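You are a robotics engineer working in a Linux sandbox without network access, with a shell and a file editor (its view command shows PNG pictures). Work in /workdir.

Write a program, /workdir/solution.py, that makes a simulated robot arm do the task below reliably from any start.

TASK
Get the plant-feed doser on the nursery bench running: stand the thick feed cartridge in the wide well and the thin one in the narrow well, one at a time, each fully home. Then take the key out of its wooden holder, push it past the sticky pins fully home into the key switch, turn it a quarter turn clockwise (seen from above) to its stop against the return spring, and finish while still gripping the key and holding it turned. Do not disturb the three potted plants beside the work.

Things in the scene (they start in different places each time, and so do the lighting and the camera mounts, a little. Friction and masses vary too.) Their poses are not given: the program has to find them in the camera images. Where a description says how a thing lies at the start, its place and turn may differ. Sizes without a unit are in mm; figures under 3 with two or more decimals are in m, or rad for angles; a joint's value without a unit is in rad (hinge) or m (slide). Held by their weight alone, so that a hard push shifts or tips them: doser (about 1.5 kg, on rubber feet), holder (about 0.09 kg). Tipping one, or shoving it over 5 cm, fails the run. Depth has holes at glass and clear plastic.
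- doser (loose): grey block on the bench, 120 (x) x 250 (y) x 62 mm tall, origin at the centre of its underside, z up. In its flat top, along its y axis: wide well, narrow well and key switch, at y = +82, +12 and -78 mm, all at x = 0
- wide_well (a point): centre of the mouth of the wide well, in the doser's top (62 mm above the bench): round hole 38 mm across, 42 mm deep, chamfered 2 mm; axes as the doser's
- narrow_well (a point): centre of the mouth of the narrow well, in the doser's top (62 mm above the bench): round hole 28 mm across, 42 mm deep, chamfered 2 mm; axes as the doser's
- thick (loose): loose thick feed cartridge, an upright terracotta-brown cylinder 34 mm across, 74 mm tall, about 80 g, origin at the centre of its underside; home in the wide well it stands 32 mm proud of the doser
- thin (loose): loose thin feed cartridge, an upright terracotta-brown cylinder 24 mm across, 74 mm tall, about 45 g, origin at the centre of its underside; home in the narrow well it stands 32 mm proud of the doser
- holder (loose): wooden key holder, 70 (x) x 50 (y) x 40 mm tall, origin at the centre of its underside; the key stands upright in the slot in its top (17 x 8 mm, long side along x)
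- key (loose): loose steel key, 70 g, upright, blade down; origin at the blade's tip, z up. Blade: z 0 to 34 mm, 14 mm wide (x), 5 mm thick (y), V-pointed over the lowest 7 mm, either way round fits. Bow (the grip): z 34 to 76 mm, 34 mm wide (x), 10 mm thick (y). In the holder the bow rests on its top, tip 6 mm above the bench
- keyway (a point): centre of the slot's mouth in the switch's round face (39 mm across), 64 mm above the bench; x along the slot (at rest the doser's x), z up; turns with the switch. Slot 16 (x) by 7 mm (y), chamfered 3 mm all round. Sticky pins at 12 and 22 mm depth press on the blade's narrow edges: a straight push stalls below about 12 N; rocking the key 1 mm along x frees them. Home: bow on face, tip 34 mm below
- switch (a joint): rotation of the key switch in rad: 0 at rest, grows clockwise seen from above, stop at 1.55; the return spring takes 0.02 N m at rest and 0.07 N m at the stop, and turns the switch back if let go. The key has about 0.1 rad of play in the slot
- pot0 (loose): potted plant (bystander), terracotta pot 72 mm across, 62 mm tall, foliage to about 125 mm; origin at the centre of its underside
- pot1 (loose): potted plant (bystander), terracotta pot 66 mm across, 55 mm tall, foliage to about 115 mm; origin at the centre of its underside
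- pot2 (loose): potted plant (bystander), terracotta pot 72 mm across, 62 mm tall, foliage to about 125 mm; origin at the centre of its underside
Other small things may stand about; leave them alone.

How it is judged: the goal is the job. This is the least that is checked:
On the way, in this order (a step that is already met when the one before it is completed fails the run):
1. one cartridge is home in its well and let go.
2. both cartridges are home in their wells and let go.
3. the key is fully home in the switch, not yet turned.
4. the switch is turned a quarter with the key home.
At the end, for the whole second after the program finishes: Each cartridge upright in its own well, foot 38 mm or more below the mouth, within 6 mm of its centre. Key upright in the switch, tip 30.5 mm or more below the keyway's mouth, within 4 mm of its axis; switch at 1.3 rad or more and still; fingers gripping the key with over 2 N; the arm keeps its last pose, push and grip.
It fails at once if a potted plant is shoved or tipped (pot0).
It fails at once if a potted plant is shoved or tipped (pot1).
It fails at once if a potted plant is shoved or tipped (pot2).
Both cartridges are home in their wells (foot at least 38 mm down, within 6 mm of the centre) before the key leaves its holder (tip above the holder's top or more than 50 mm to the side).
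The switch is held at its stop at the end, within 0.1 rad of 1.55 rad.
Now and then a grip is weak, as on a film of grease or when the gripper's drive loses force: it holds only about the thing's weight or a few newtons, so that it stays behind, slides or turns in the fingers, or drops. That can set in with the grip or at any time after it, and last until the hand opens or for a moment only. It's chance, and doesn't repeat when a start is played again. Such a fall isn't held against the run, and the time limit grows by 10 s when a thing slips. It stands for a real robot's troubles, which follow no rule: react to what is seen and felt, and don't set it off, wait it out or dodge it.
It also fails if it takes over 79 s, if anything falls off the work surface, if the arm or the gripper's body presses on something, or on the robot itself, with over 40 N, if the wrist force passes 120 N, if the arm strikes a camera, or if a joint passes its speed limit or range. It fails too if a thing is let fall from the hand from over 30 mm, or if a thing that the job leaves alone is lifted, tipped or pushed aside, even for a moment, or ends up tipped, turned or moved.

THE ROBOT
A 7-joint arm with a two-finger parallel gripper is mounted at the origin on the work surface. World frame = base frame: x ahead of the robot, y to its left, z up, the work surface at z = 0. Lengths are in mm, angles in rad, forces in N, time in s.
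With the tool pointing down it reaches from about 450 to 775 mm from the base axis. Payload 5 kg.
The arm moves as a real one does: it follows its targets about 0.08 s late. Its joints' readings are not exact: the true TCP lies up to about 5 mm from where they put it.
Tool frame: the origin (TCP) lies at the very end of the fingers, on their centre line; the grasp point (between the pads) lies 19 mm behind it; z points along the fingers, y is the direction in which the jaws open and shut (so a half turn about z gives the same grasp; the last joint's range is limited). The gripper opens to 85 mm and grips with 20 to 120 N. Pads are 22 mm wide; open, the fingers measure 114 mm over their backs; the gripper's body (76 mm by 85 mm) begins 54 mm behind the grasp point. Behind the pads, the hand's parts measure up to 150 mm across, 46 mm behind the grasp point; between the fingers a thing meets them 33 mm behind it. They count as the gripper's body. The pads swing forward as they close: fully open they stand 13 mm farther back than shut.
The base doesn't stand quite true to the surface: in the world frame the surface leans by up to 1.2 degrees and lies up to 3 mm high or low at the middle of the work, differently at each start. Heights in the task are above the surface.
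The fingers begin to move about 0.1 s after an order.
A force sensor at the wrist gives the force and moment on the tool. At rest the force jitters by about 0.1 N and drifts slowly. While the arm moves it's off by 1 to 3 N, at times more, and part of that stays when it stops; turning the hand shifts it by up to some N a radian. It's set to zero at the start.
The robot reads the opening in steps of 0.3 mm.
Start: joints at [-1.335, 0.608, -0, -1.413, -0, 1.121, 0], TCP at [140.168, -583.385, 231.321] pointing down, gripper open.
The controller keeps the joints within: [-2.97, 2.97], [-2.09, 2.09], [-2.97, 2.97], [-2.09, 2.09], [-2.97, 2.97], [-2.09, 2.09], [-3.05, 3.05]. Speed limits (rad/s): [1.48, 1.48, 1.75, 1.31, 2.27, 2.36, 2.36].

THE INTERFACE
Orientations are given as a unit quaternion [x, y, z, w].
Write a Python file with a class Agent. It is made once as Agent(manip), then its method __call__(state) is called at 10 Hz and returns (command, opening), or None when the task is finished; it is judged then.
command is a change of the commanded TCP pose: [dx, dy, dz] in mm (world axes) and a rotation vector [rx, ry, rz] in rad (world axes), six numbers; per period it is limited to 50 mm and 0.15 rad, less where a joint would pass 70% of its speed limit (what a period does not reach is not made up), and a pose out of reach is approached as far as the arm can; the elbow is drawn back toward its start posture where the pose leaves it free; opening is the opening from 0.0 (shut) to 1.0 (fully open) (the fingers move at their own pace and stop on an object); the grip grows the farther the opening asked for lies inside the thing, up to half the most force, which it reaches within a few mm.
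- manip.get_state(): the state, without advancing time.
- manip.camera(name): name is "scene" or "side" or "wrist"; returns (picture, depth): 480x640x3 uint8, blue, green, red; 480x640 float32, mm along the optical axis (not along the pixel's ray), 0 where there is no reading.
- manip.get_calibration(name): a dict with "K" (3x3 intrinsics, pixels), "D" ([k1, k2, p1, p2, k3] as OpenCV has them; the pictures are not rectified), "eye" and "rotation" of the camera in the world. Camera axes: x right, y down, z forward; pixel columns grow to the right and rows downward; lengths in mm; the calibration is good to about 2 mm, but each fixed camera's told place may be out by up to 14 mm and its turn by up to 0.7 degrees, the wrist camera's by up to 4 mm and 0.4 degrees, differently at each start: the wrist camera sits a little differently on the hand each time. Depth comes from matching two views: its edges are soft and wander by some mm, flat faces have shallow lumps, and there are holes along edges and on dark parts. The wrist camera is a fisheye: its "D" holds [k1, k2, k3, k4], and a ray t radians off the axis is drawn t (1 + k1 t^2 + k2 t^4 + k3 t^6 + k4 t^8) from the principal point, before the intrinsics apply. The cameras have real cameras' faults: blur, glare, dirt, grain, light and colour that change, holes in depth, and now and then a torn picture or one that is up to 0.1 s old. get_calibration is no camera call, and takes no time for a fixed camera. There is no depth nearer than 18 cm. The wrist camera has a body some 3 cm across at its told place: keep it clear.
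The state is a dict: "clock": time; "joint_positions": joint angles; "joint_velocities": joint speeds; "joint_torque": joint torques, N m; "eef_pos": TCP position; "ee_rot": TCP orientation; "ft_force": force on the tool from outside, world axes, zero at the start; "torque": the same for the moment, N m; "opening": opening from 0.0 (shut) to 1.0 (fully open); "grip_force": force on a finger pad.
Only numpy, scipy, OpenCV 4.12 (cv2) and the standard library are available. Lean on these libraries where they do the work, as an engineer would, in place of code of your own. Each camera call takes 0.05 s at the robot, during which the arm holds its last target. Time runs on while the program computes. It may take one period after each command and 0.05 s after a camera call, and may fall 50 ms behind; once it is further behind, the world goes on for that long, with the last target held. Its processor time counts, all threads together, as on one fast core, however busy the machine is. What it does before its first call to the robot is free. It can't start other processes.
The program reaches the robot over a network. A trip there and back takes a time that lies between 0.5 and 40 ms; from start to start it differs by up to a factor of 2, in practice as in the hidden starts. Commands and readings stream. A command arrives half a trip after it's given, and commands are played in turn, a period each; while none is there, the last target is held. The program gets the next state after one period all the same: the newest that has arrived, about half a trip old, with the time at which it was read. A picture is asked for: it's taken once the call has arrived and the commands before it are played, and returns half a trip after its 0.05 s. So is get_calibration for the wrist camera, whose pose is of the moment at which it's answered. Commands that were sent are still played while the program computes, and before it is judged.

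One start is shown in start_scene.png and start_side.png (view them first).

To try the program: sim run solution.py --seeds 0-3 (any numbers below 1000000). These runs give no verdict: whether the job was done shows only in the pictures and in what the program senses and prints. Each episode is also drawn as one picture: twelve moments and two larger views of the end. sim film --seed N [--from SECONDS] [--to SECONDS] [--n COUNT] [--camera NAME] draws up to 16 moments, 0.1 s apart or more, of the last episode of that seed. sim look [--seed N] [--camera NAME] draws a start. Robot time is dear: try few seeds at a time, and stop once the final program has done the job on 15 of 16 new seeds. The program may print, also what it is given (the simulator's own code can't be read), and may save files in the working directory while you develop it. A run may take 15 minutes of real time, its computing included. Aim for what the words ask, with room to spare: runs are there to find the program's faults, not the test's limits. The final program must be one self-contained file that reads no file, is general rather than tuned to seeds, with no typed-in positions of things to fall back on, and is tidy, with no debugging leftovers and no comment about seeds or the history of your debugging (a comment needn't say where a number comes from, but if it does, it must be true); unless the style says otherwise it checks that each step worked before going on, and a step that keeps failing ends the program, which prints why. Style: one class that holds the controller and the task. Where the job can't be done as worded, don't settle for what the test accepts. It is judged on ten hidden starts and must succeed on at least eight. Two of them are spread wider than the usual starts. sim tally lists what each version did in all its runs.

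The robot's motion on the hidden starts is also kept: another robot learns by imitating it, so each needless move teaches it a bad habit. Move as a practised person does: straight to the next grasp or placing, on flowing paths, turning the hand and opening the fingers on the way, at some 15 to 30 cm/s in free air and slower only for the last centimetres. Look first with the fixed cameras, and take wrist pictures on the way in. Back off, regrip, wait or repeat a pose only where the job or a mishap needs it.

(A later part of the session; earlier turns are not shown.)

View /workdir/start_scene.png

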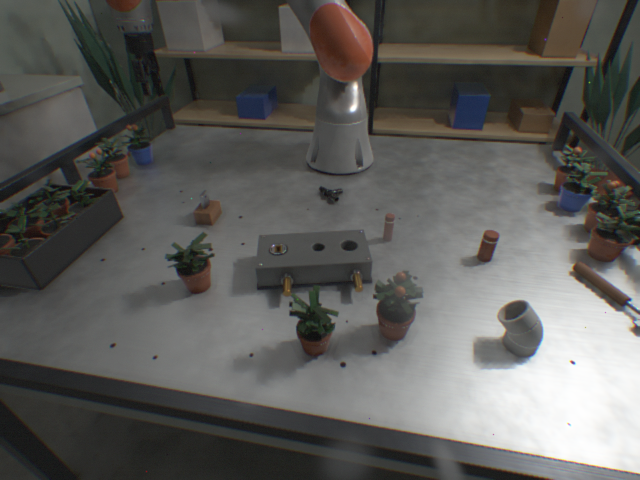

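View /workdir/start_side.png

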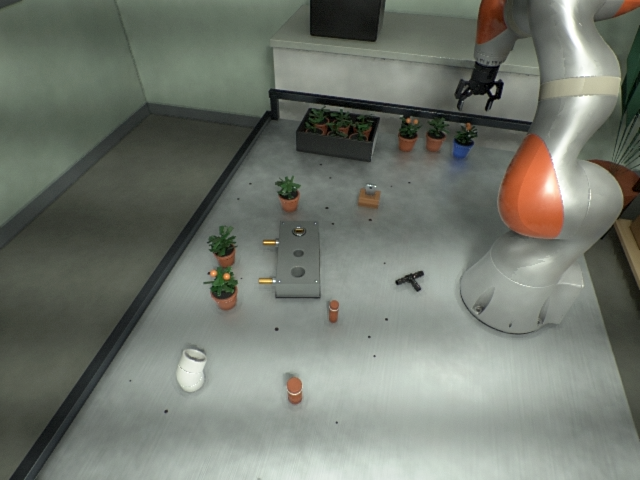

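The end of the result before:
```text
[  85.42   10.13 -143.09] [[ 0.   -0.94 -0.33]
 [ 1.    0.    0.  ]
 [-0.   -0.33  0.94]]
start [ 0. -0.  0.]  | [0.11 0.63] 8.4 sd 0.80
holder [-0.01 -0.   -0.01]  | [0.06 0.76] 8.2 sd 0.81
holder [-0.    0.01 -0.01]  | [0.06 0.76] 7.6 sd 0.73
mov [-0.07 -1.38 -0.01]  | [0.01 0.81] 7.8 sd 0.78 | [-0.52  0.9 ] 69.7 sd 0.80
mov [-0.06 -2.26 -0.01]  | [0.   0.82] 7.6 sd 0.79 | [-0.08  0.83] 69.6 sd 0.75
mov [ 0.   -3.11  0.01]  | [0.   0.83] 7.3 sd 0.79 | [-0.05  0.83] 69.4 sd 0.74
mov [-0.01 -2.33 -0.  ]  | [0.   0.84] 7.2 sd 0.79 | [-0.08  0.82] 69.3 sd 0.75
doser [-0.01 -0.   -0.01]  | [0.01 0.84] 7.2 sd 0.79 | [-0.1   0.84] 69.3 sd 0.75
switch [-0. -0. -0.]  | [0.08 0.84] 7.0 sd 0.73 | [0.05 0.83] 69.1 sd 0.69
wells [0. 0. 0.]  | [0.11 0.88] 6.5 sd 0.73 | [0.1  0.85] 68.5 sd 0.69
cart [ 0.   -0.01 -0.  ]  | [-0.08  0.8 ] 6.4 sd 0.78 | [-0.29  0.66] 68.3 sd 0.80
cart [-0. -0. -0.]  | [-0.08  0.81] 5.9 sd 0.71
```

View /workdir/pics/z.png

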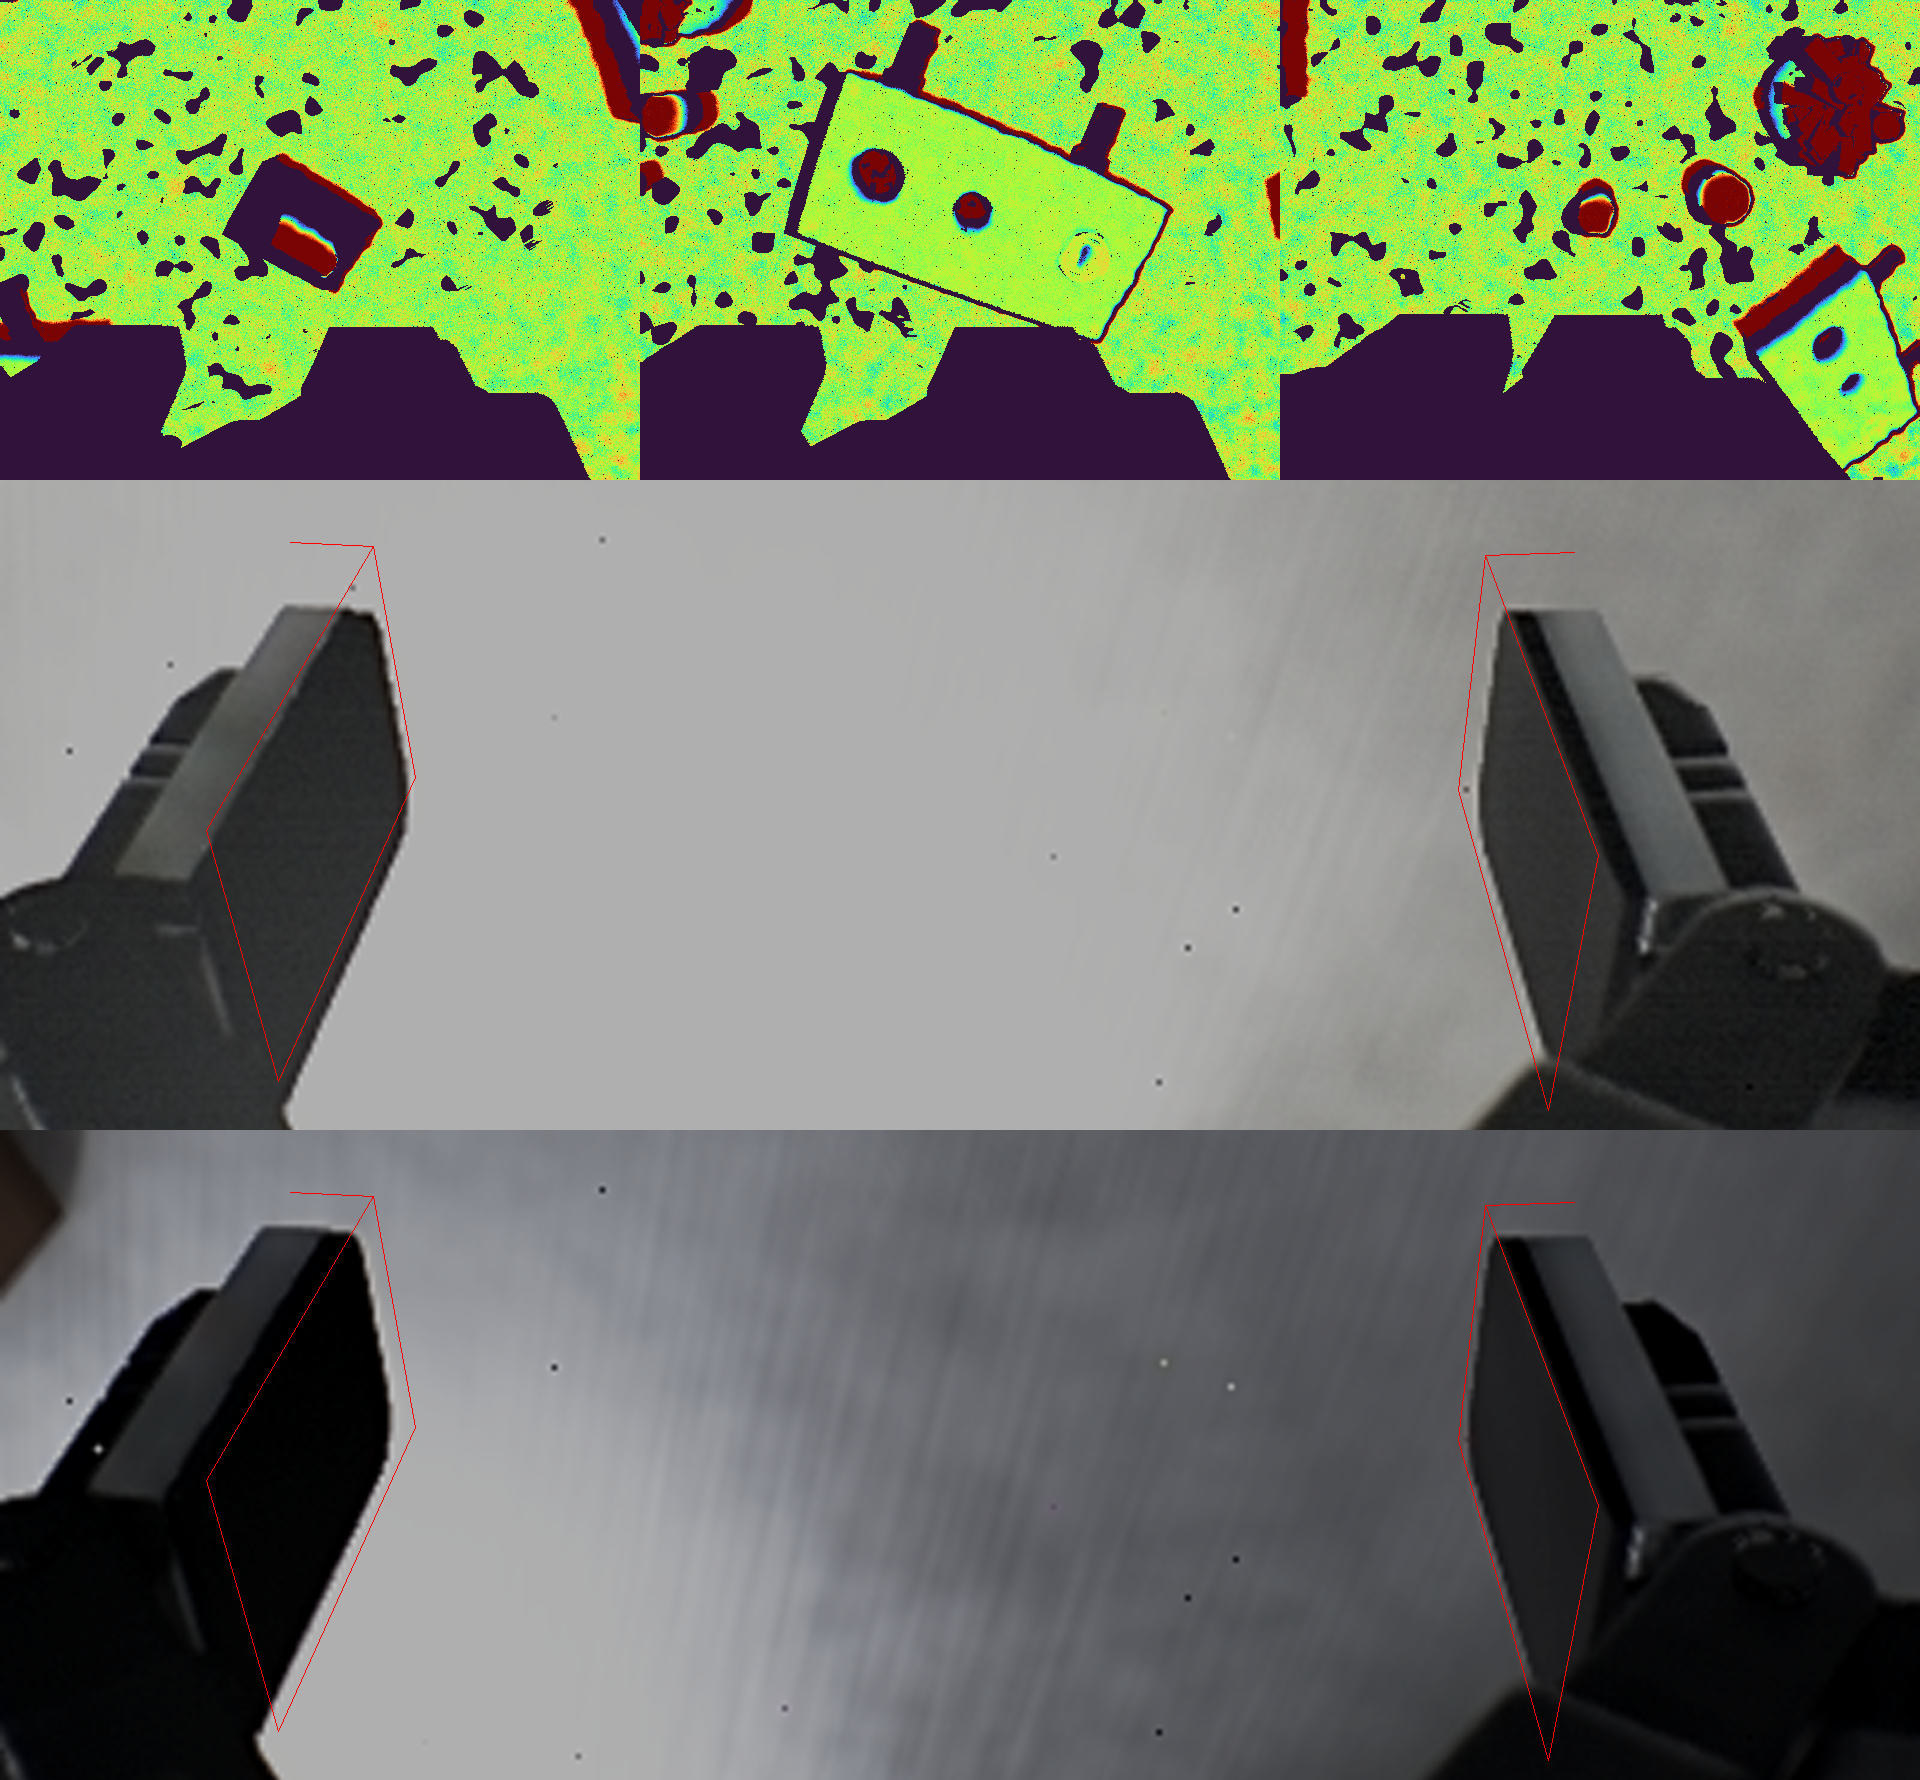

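```bash
cd /workdir; cat > v6.py <<'E'
import pickle,numpy as np,cv2,time
from scipy.spatial.transform import Rotation as R
np.set_printoptions(suppress=True,precision=2,linewidth=200)
log,pics=pickle.load(open('data/survey.pkl','rb'))
D=[pickle.load(open('data/s%d.pkl'%i,'rb')) for i in range(8)]
c=D[0]['wrist_cal']; st=D[0]['state']; K=c['K'];Dd=c['D']
Rt=R.from_quat(st['ee_rot']); t=Rt.inv().apply(c['eye']-st['eef_pos']); Rc=(Rt.inv()*R.from_quat(c['rotation']))
def pix(Xc): return cv2.fisheye.projectPoints(Xc.reshape(-1,1,3),np.zeros(3),np.zeros(3),K,Dd)[0].reshape(Xc.shape[:-1]+(2,))
def line(a,b,n):
    p=np.linspace(a,b,n+1); return np.stack([p[:-1],p[1:]],1)
def circ(c,r,n):
    a=np.linspace(0,2*np.pi,n+1); p=np.c_[np.cos(a),np.sin(a),0*a]*r/np.cos(np.pi/n)+c; return np.stack([p[:-1],p[1:]],1)
def fit(img,model,pol,p0,sd,reaches):
    p=np.array(p0,float)
    for reach in reaches:
        seg=model(p); mid=seg.mean(1); d=seg[:,1]-seg[:,0]; n=np.c_[-d[:,1],d[:,0]]/np.linalg.norm(d,axis=1)[:,None]
        s=np.arange(-reach-1,reach+1.1,.5); xy=(mid[:,None]+s[None,:,None]*n[:,None]).astype('f4')
        pr=cv2.remap(img,xy[...,0],xy[...,1],cv2.INTER_LINEAR,borderValue=np.nan)
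        g=pr[:,4:]-pr[:,:-4]; g=np.where(pol[:,None]==0,abs(g),g*pol[:,None]); ok=np.isfinite(g).all(1); g=np.nan_to_num(g)
        k=g.argmax(1); ok&=(k>0)&(k<g.shape[1]-1); k=np.clip(k,1,g.shape[1]-2); i=np.arange(len(k))
        a,b,cc=g[i,k-1],g[i,k],g[i,k+1]; off=s[k+2]+.25*(a-cc)/np.minimum(a-2*b+cc,-1e-6); ok&=b>.03
        J=np.stack([((model(p+e*sd*.01).mean(1)-mid)*n).sum(1)*100 for e in np.eye(len(p))],1)
        x=np.zeros(len(p)); w=ok*1.
        for it in range(6):
            x=np.linalg.solve((J.T*w)@J+np.eye(len(p)),(J.T*w)@off+(p0-p)/sd); r=off-J@x; w=ok/(1+(r/max(.7,reach/4/(it+1)))**2)
        p=p+x*sd
    return p,r,ok,mid+off[:,None]*n
if __name__=='__main__':
    def fingers(tip=-14,hw=11,g=42.5):
        L=np.concatenate([line([hw,g+1.5,tip],[hw,g+6,tip],12),line([-hw+3,g,tip],[hw-3,g,tip],12),line([-hw,g,tip-26],[-hw,g,tip-3],12)])
        return np.concatenate([L,L[:,::-1]*[1,-1,1]])
    ims=[];P=[]
    for d in D:
      for j in range(2):
        im=d['wrist'][j][0]; g=cv2.GaussianBlur(np.log(cv2.medianBlur(im,3).mean(2).astype('f4')+10),(0,0),.8)
        m=lambda p:pix(Rc.inv().apply(fingers(-14,11).reshape(-1,3)-t-p).reshape(-1,2,3))
        p,r,ok,e=fit(g,m,-np.ones(72),np.zeros(3),np.ones(3)*3,[16,6,3,3]); print(p,ok.mean().round(2),np.median(r.reshape(6,12),1)); P.append(p)
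      v=cv2.resize(im[300:440,130:470],None,fx=2.8,fy=2.8)
      for q in m(p).mean(1): cv2.circle(v,tuple(((q-[130,300]+.5)*2.8).astype(int).tolist()),1,(0,0,255))
      ims.append(v)
    print(np.mean(P,0),np.std(P,0))
    cv2.imwrite('pics/f.png',np.vstack([np.hstack(ims[i:i+2]) for i in (0,2,4,6)]))
    cs=np.array([[60,-125,0],[60,125,0],[-60,125,0],[-60,-125,0.]])
    M=np.concatenate([line(cs[i],cs[(i+1)%4],25) for i in range(4)]+[circ([0,82,-1],20,30),circ([0,12,-1],15,30),circ([0,-78,2],19.5,30)])
    pol=np.r_[np.zeros(100),np.ones(60),-np.ones(30)]
    ims=[]
    for pc in pics[3:10]:
        b=pc['b'];Rb=R.from_quat(b['ee_rot']); eye=b['eef_pos']+Rb.apply(t+P[0]); Rw=Rb*Rc
        g=cv2.GaussianBlur(np.log(cv2.medianBlur(pc['im'],3).mean(2).astype('f4')+10),(0,0),.8); g[320:]=np.nan
        m=lambda p:pix(Rw.inv().apply((R.from_euler('x',.0145)*R.from_euler('z',p[3])).apply(M.reshape(-1,3))+p[:3]-eye).reshape(-1,2,3))
        t0=time.time();p,r,ok,e=fit(g,m,pol,np.array([497,68,65,-.37]),np.array([20,20,10,.1]),[30,20,10,5,3,3]); 
        print(pc['tag'],p[:3],p[3].round(4),ok.mean().round(2),np.median(abs(r[ok])).round(2),(b['eef_pos']-pc['a']['eef_pos']),time.time()-t0)
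        v=pc['im'].copy()
        for q in m(p).mean(1): cv2.circle(v,tuple(q.round().astype(int).tolist()),1,(0,0,255))
        ims.append(v)
    cv2.imwrite('pics/z.png',np.vstack([np.hstack(ims[i:i+3]) for i in (1,4)]))
E
python3 v6.py
```

View /workdir/pics/z.png

View /workdir/pics/f.png

```text
[ 2.96 -0.72  2.77] 0.88 [-0.18 -0.06  3.03  1.31 -0.34  2.29]
[ 2.99 -0.74  2.76] 0.9 [-0.2  -0.11  2.87  1.28 -0.29  2.35]
[2.45 2.79 2.22] 0.86 [-0.34 -0.68  1.81  0.32 -0.03  2.97]
[2.45 2.79 2.23] 0.86 [-0.36 -0.66  1.8   0.32 -0.01  3.02]
[ 3.88 -0.5   1.08] 0.83 [    0.76    -0.8      1.12    -0.41    -0.07 41758.99]
[ 3.88 -0.5   1.08] 0.83 [    0.78    -0.81     1.13    -0.41    -0.07 41954.79]
[0.77 0.25 2.96] 0.82 [-0.26 -0.31  2.59  0.26  0.04  5.75]
[0.77 0.25 2.95] 0.82 [-0.24 -0.33  2.59  0.26  0.04  6.51]
[-0.27 -0.38 -0.35] 0.68 [-0.39 -2.91  0.05  0.66 -0.05  3.58]
[ 0.58  0.25 -1.88] 0.82 [-0.34 -0.34  2.52  0.7  -0.08  3.04]
[-1.47 -0.68 -0.75] 0.81 [    0.33    -0.26     2.      -0.51     0.   80632.77]
[-1.48 -0.68 -0.74] 0.81 [ 0.34 -0.27  2.01 -0.51 -0.   25.41]
[ 0.89 -1.09  4.37] 0.83 [-0.41 -0.68  2.2   0.47  0.01  3.21]
[ 0.94 -1.06  4.3 ] 0.83 [-0.4  -0.52  2.29  0.47  0.01  3.21]
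[1.16 1.2  2.23] 0.83 [-0.36 -0.82  1.8   0.44  0.01  3.79]
[1.28 1.29 2.05] 0.82 [-0.39 -0.47  2.11  0.4  -0.02  4.02]
[1.36 0.15 1.71] [1.6  1.21 1.77]
mov [539.66  18.48 125.17] -0.3538 0.21 0.39 [ 0.05 10.83  0.01] 0.006631135940551758
mov [535.26  50.9  109.46] -0.3215 0.22 0.86 [-0.01 18.4   0.02] 0.005412578582763672
mov [512.33  63.69  48.72] -0.2645 0.18 0.7 [-0.01 18.81  0.05] 0.005186557769775391
mov [466.35  69.52  40.07] -0.399 0.14 1.39 [-0.03 11.18  0.01] 0.005124568939208984
doser [487.62  90.39  62.44] -0.4386 0.08 0.36 [-0.01  0.01 -0.  ] 0.0052754878997802734
switch [488.24  87.1   67.85] -0.4061 0.09 0.83 [-0.  0. -0.] 0.005238533020019531
wells [488.69  89.45  65.03] -0.4228 0.07 0.73 [0.01 0.   0.01] 0.005177497863769531
```

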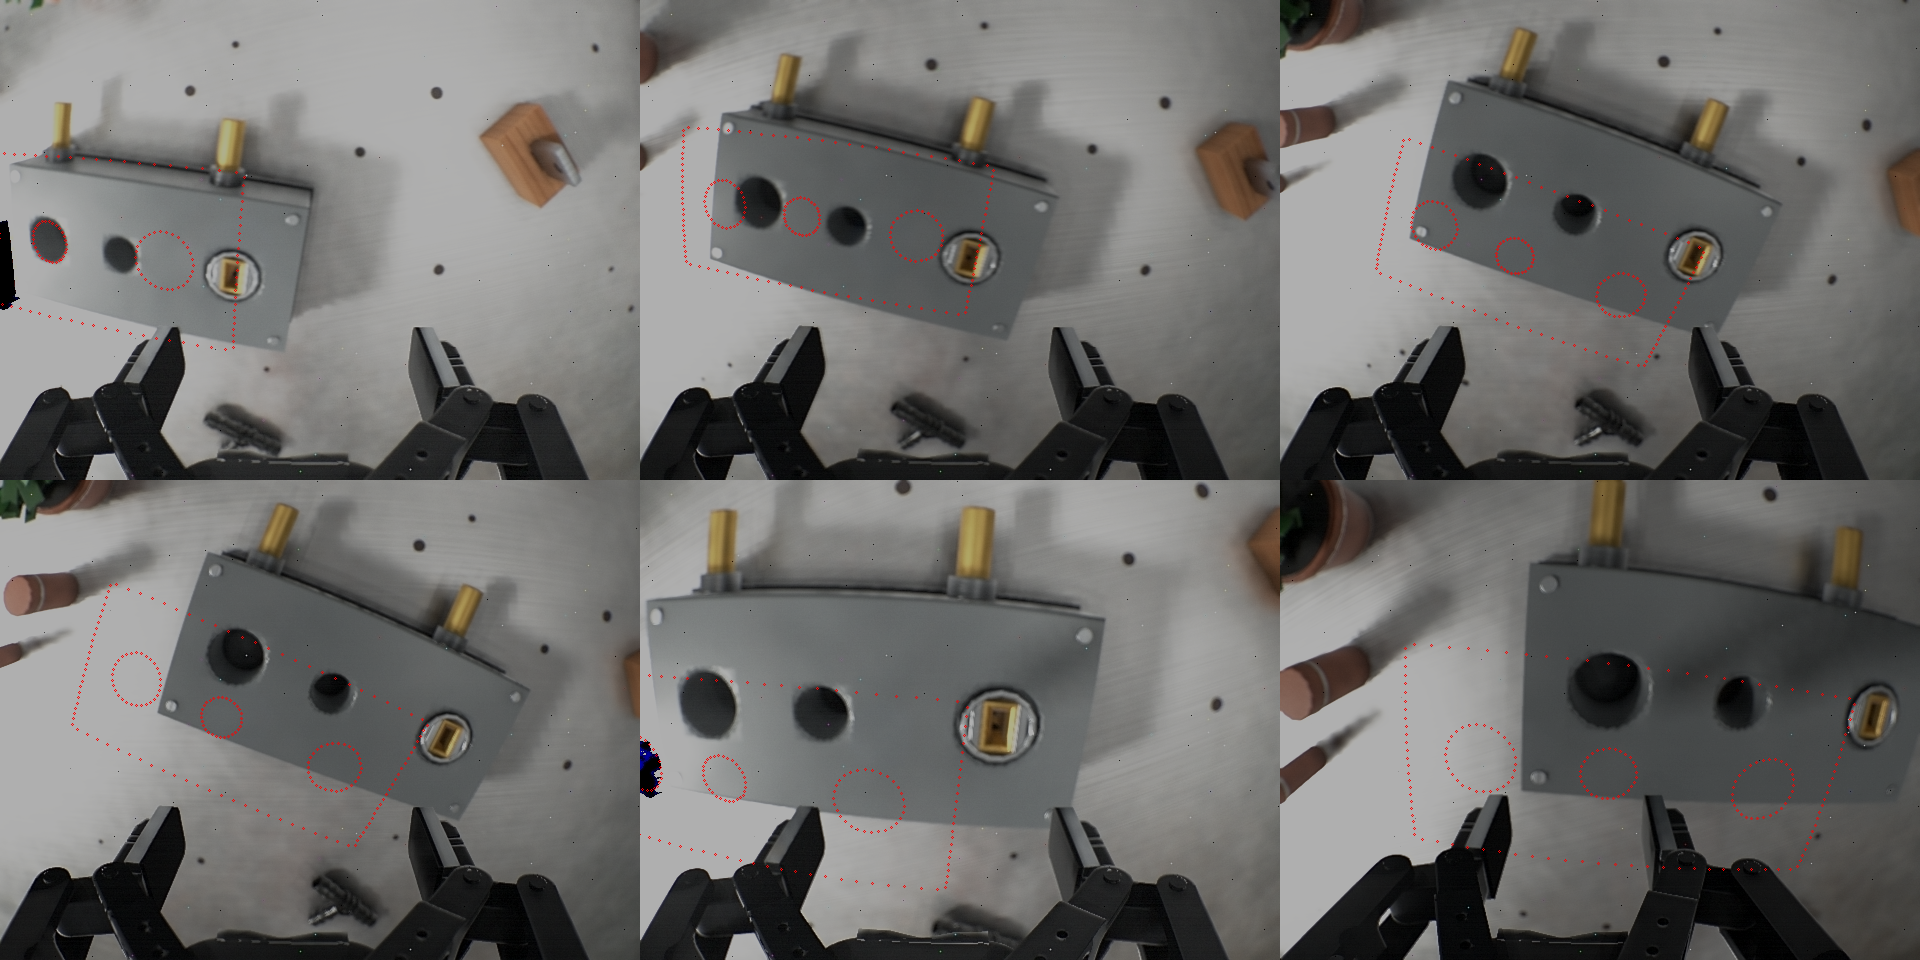

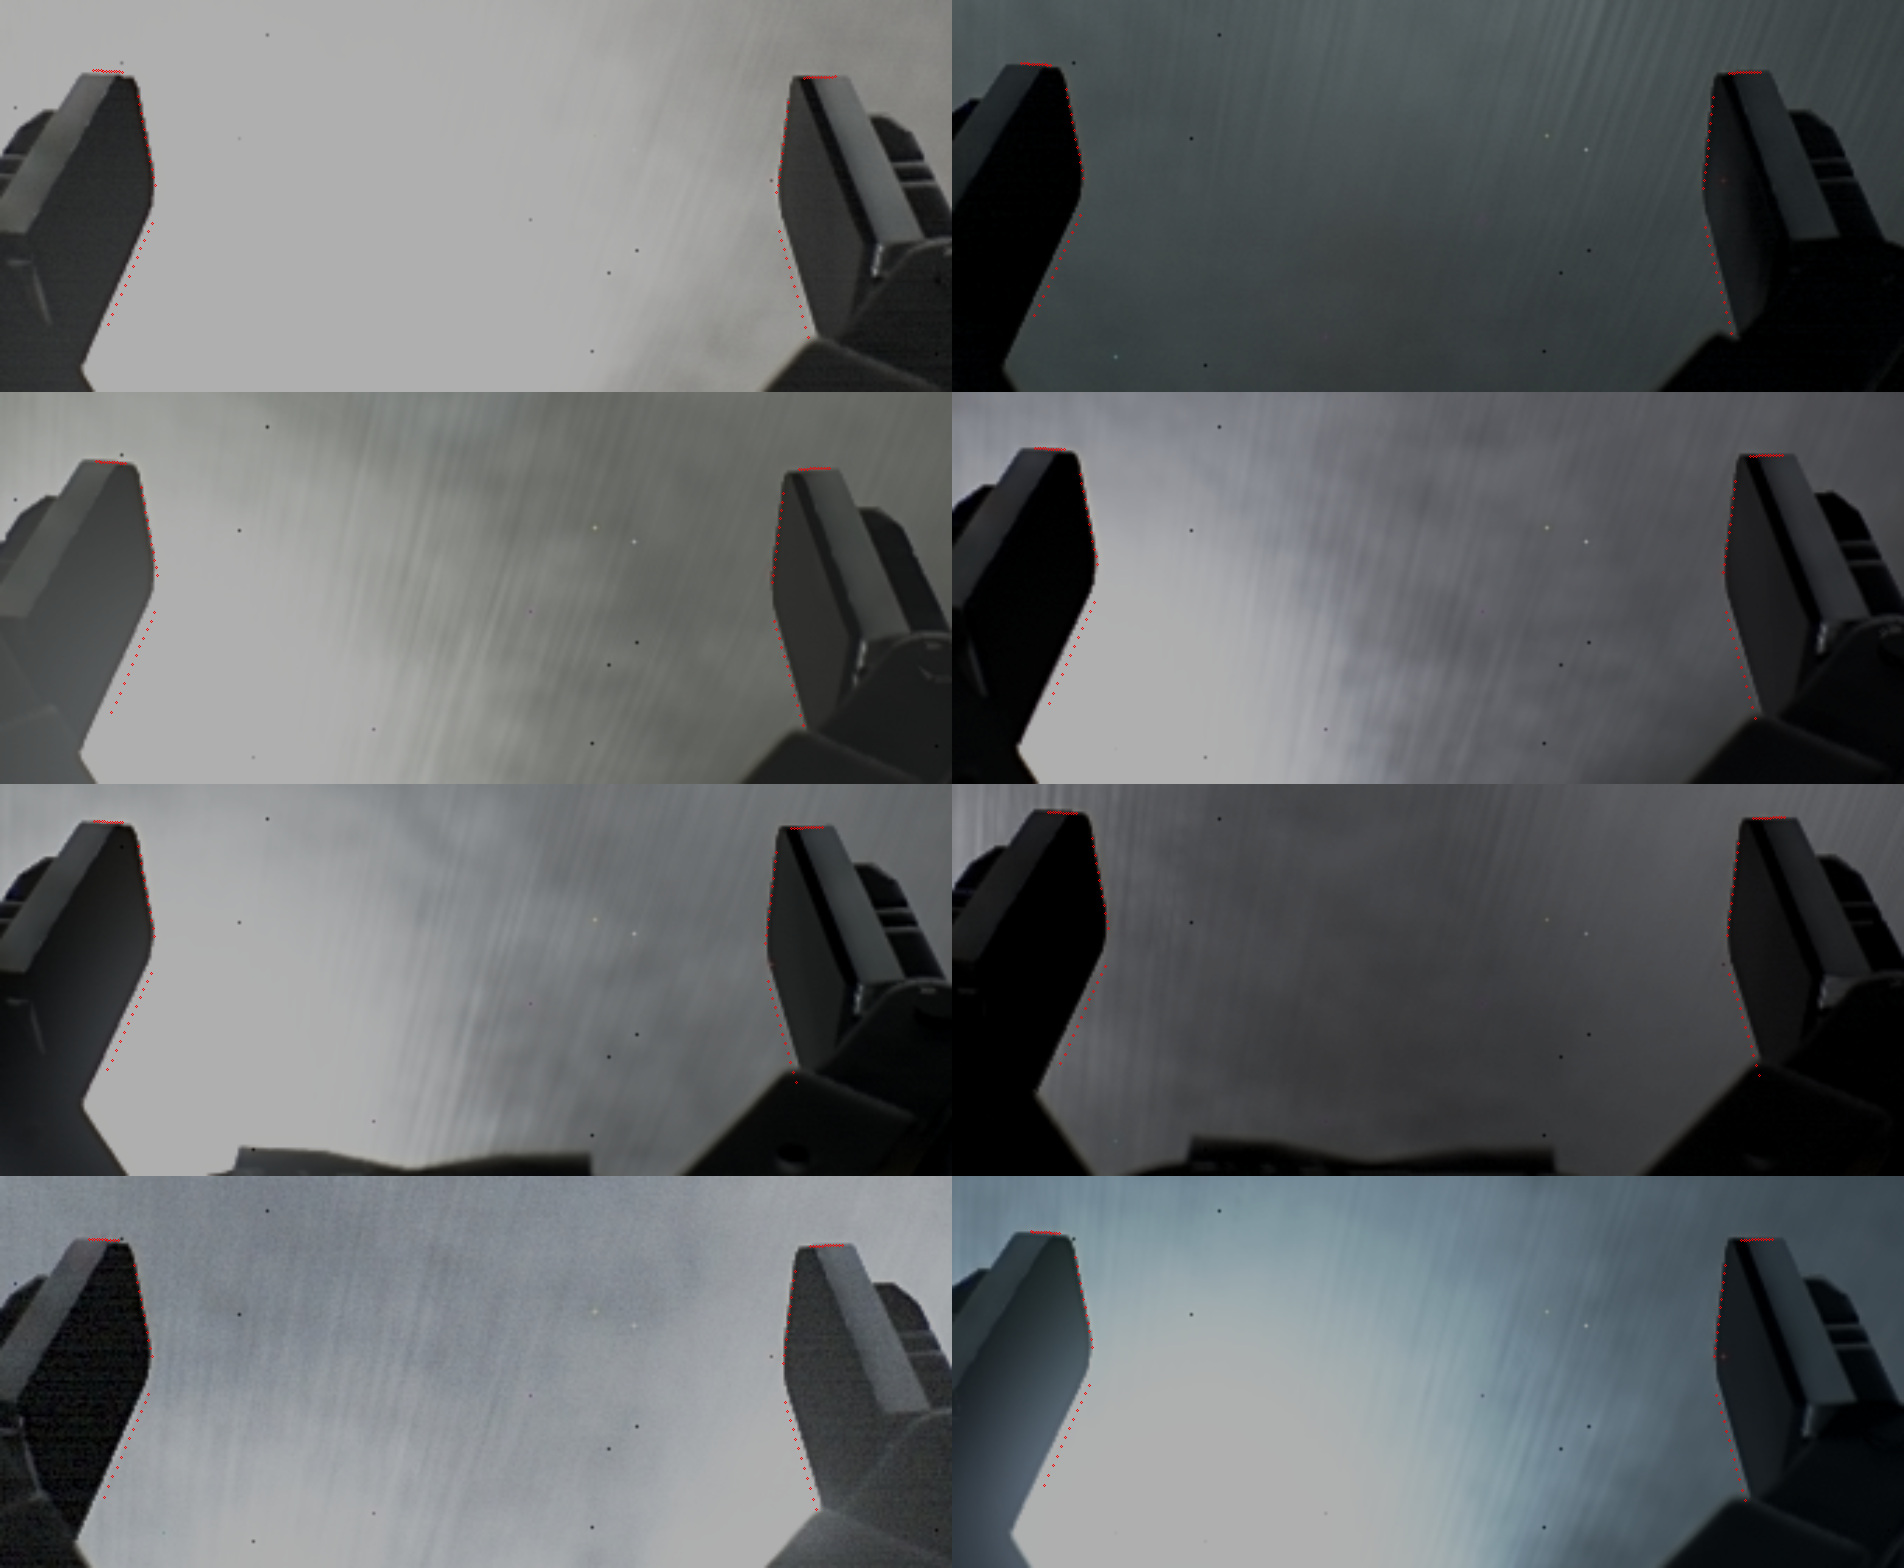

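```bash
cd /workdir; cat > v7.py <<'E'
from v6 import *
from scipy.optimize import least_squares
def fingers(s):
    tip,hw,g,g2=s
    L=np.concatenate([line([hw,g+1.5,tip],[hw,g+6,tip],12),line([-hw+3,g,tip],[hw-3,g,tip],12),line([-hw,g2,tip-22],[-hw,g+(g2-g)*3/22,tip-3],12)])
    return np.concatenate([L,L[:,::-1]*[1,-1,1]])
G=[cv2.GaussianBlur(np.sqrt(cv2.medianBlur(d['wrist'][0][0],3).mean(2).astype('f4'))/5,(0,0),.8) for d in D]
s=np.array([-15,10.5,42.8,43.3])
def mod(s,p): return pix((R.from_rotvec(p[3:]/100)*Rc).inv().apply(fingers(s).reshape(-1,3)-t-p[:3]).reshape(-1,2,3))
for it in range(2):
    F=[fit(g,lambda p:mod(s,p),-np.ones(72),np.zeros(6),np.array([2,2,2,.3,.3,.3]),[16,6,4,4]) for g in G]
    def res(x):
        o=[]
        for i,(p,r,ok,e) in enumerate(F):
            q=x[4+6*i:10+6*i]; seg=mod(x[:4],q); d=seg[:,1]-seg[:,0]; n=np.c_[-d[:,1],d[:,0]]/np.linalg.norm(d,axis=1)[:,None]
            o+=[((seg.mean(1)-e)*n).sum(1)[ok],q/[2,2,2,.3,.3,.3]]
        return np.concatenate(o)
    x=least_squares(res,np.r_[s,np.concatenate([f[0] for f in F])],loss='soft_l1').x; s=x[:4]; print(s)
for f in F: print(f[0],f[2].mean(),np.median(f[1].reshape(6,12),1))
cs=np.array([[60,-125,0],[60,125,0],[-60,125,0],[-60,-125,0.]])
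M=np.concatenate([line(cs[i],cs[(i+1)%4],25) for i in range(4)]+[circ([0,82,-1],20,30),circ([0,12,-1],15,30),circ([0,-78,2],19.5,30)])
pol=np.r_[np.zeros(100),np.ones(60),-np.ones(30)]
ims=[]
for pc in pics[3:10]:
    b=pc['b'];Rb=R.from_quat(b['ee_rot']); eye=b['eef_pos']+Rb.apply(t+F[0][0][:3]); Rw=Rb*Rc
    g=cv2.GaussianBlur(np.sqrt(cv2.medianBlur(pc['im'],3).mean(2).astype('f4'))/5,(0,0),.8); g[320:]=np.nan
    m=lambda p:pix(Rw.inv().apply((R.from_euler('x',.0145)*R.from_euler('z',p[3])).apply(M.reshape(-1,3))+p[:3]-eye).reshape(-1,2,3))
    t0=time.time();p,r,ok,e=fit(g,m,pol,np.array([525,30,66,-.37]),np.array([20,20,3,.1]),[30,20,10,5,3,3]); 
    print(pc['tag'],p[:3],p[3].round(4),ok.mean().round(2),np.median(abs(r[ok])).round(2),(b['eef_pos']-pc['a']['eef_pos']),b['clock']-pc['a']['clock'])
    v=pc['im'].copy()
    for q in m(p).mean(1): cv2.circle(v,tuple(q.round().astype(int).tolist()),1,(0,0,255))
    ims.append(v)
cv2.imwrite('pics/z.png',np.vstack([np.hstack(ims[i:i+3]) for i in (1,4)]))
E
python3 v7.py
```

View /workdir/pics/z.png

```text
[-16.23   9.71  42.26  42.37]
[-16.17   9.66  42.26  42.33]
[ 1.47 -0.84  0.91 -0.25  0.07  0.4 ] 1.0 [-0.11 -0.14  0.16  0.2  -0.04  0.04]
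[ 1.02  2.68  0.26 -0.21  0.01  0.12] 1.0 [-0.22 -0.06  0.02 -0.14  0.08 -0.09]
[ 2.42 -0.24 -0.84  0.24  0.06 -0.29] 1.0 [ 0.12 -0.02 -0.01 -0.18 -0.18  0.1 ]
[-0.89  0.18  1.25 -0.13  0.02  0.14] 1.0 [-0.04 -0.1   0.14 -0.06  0.    0.03]
[-0.89  0.21 -3.54 -0.17 -0.1   0.25] 1.0 [-0.12 -0.16  0.06  0.15 -0.02 -0.09]
[-2.92 -0.62 -2.3   0.12 -0.13 -0.15] 1.0 [ 0.01  0.01 -0.03 -0.39 -0.01  0.  ]
[-0.55 -1.02  2.36 -0.14  0.03  0.2 ] 1.0 [-0.12 -0.05  0.05  0.02  0.06 -0.08]
[-0.22  1.28  0.19 -0.16 -0.    0.19] 1.0 [-0.13 -0.04  0.03 -0.03 -0.01 -0.03]
mov [522.88  21.94  66.64] -0.379 0.15 0.29 [ 0.05 10.83  0.01] 0.08329999999999949
mov [501.82  23.09  68.04] -0.3603 0.77 0.63 [-0.01 18.4   0.02] 0.08340000000000014
mov [503.15  23.27  65.03] -0.3646 0.76 0.75 [-0.01 18.81  0.05] 0.08329999999999949
mov [505.03  17.88  66.15] -0.3739 0.75 0.51 [-0.03 11.18  0.01] 0.07500000000000018
doser [519.07  41.22  69.58] -0.3854 0.26 0.27 [-0.01  0.01 -0.  ] 0.07500000000000018
switch [517.6   36.55  60.61] -0.3858 0.2 0.47 [-0.  0. -0.] 0.07499999999999929
wells [518.5   41.73  61.32] -0.3763 0.22 0.73 [0.01 0.   0.01] 0.08339999999999925
```

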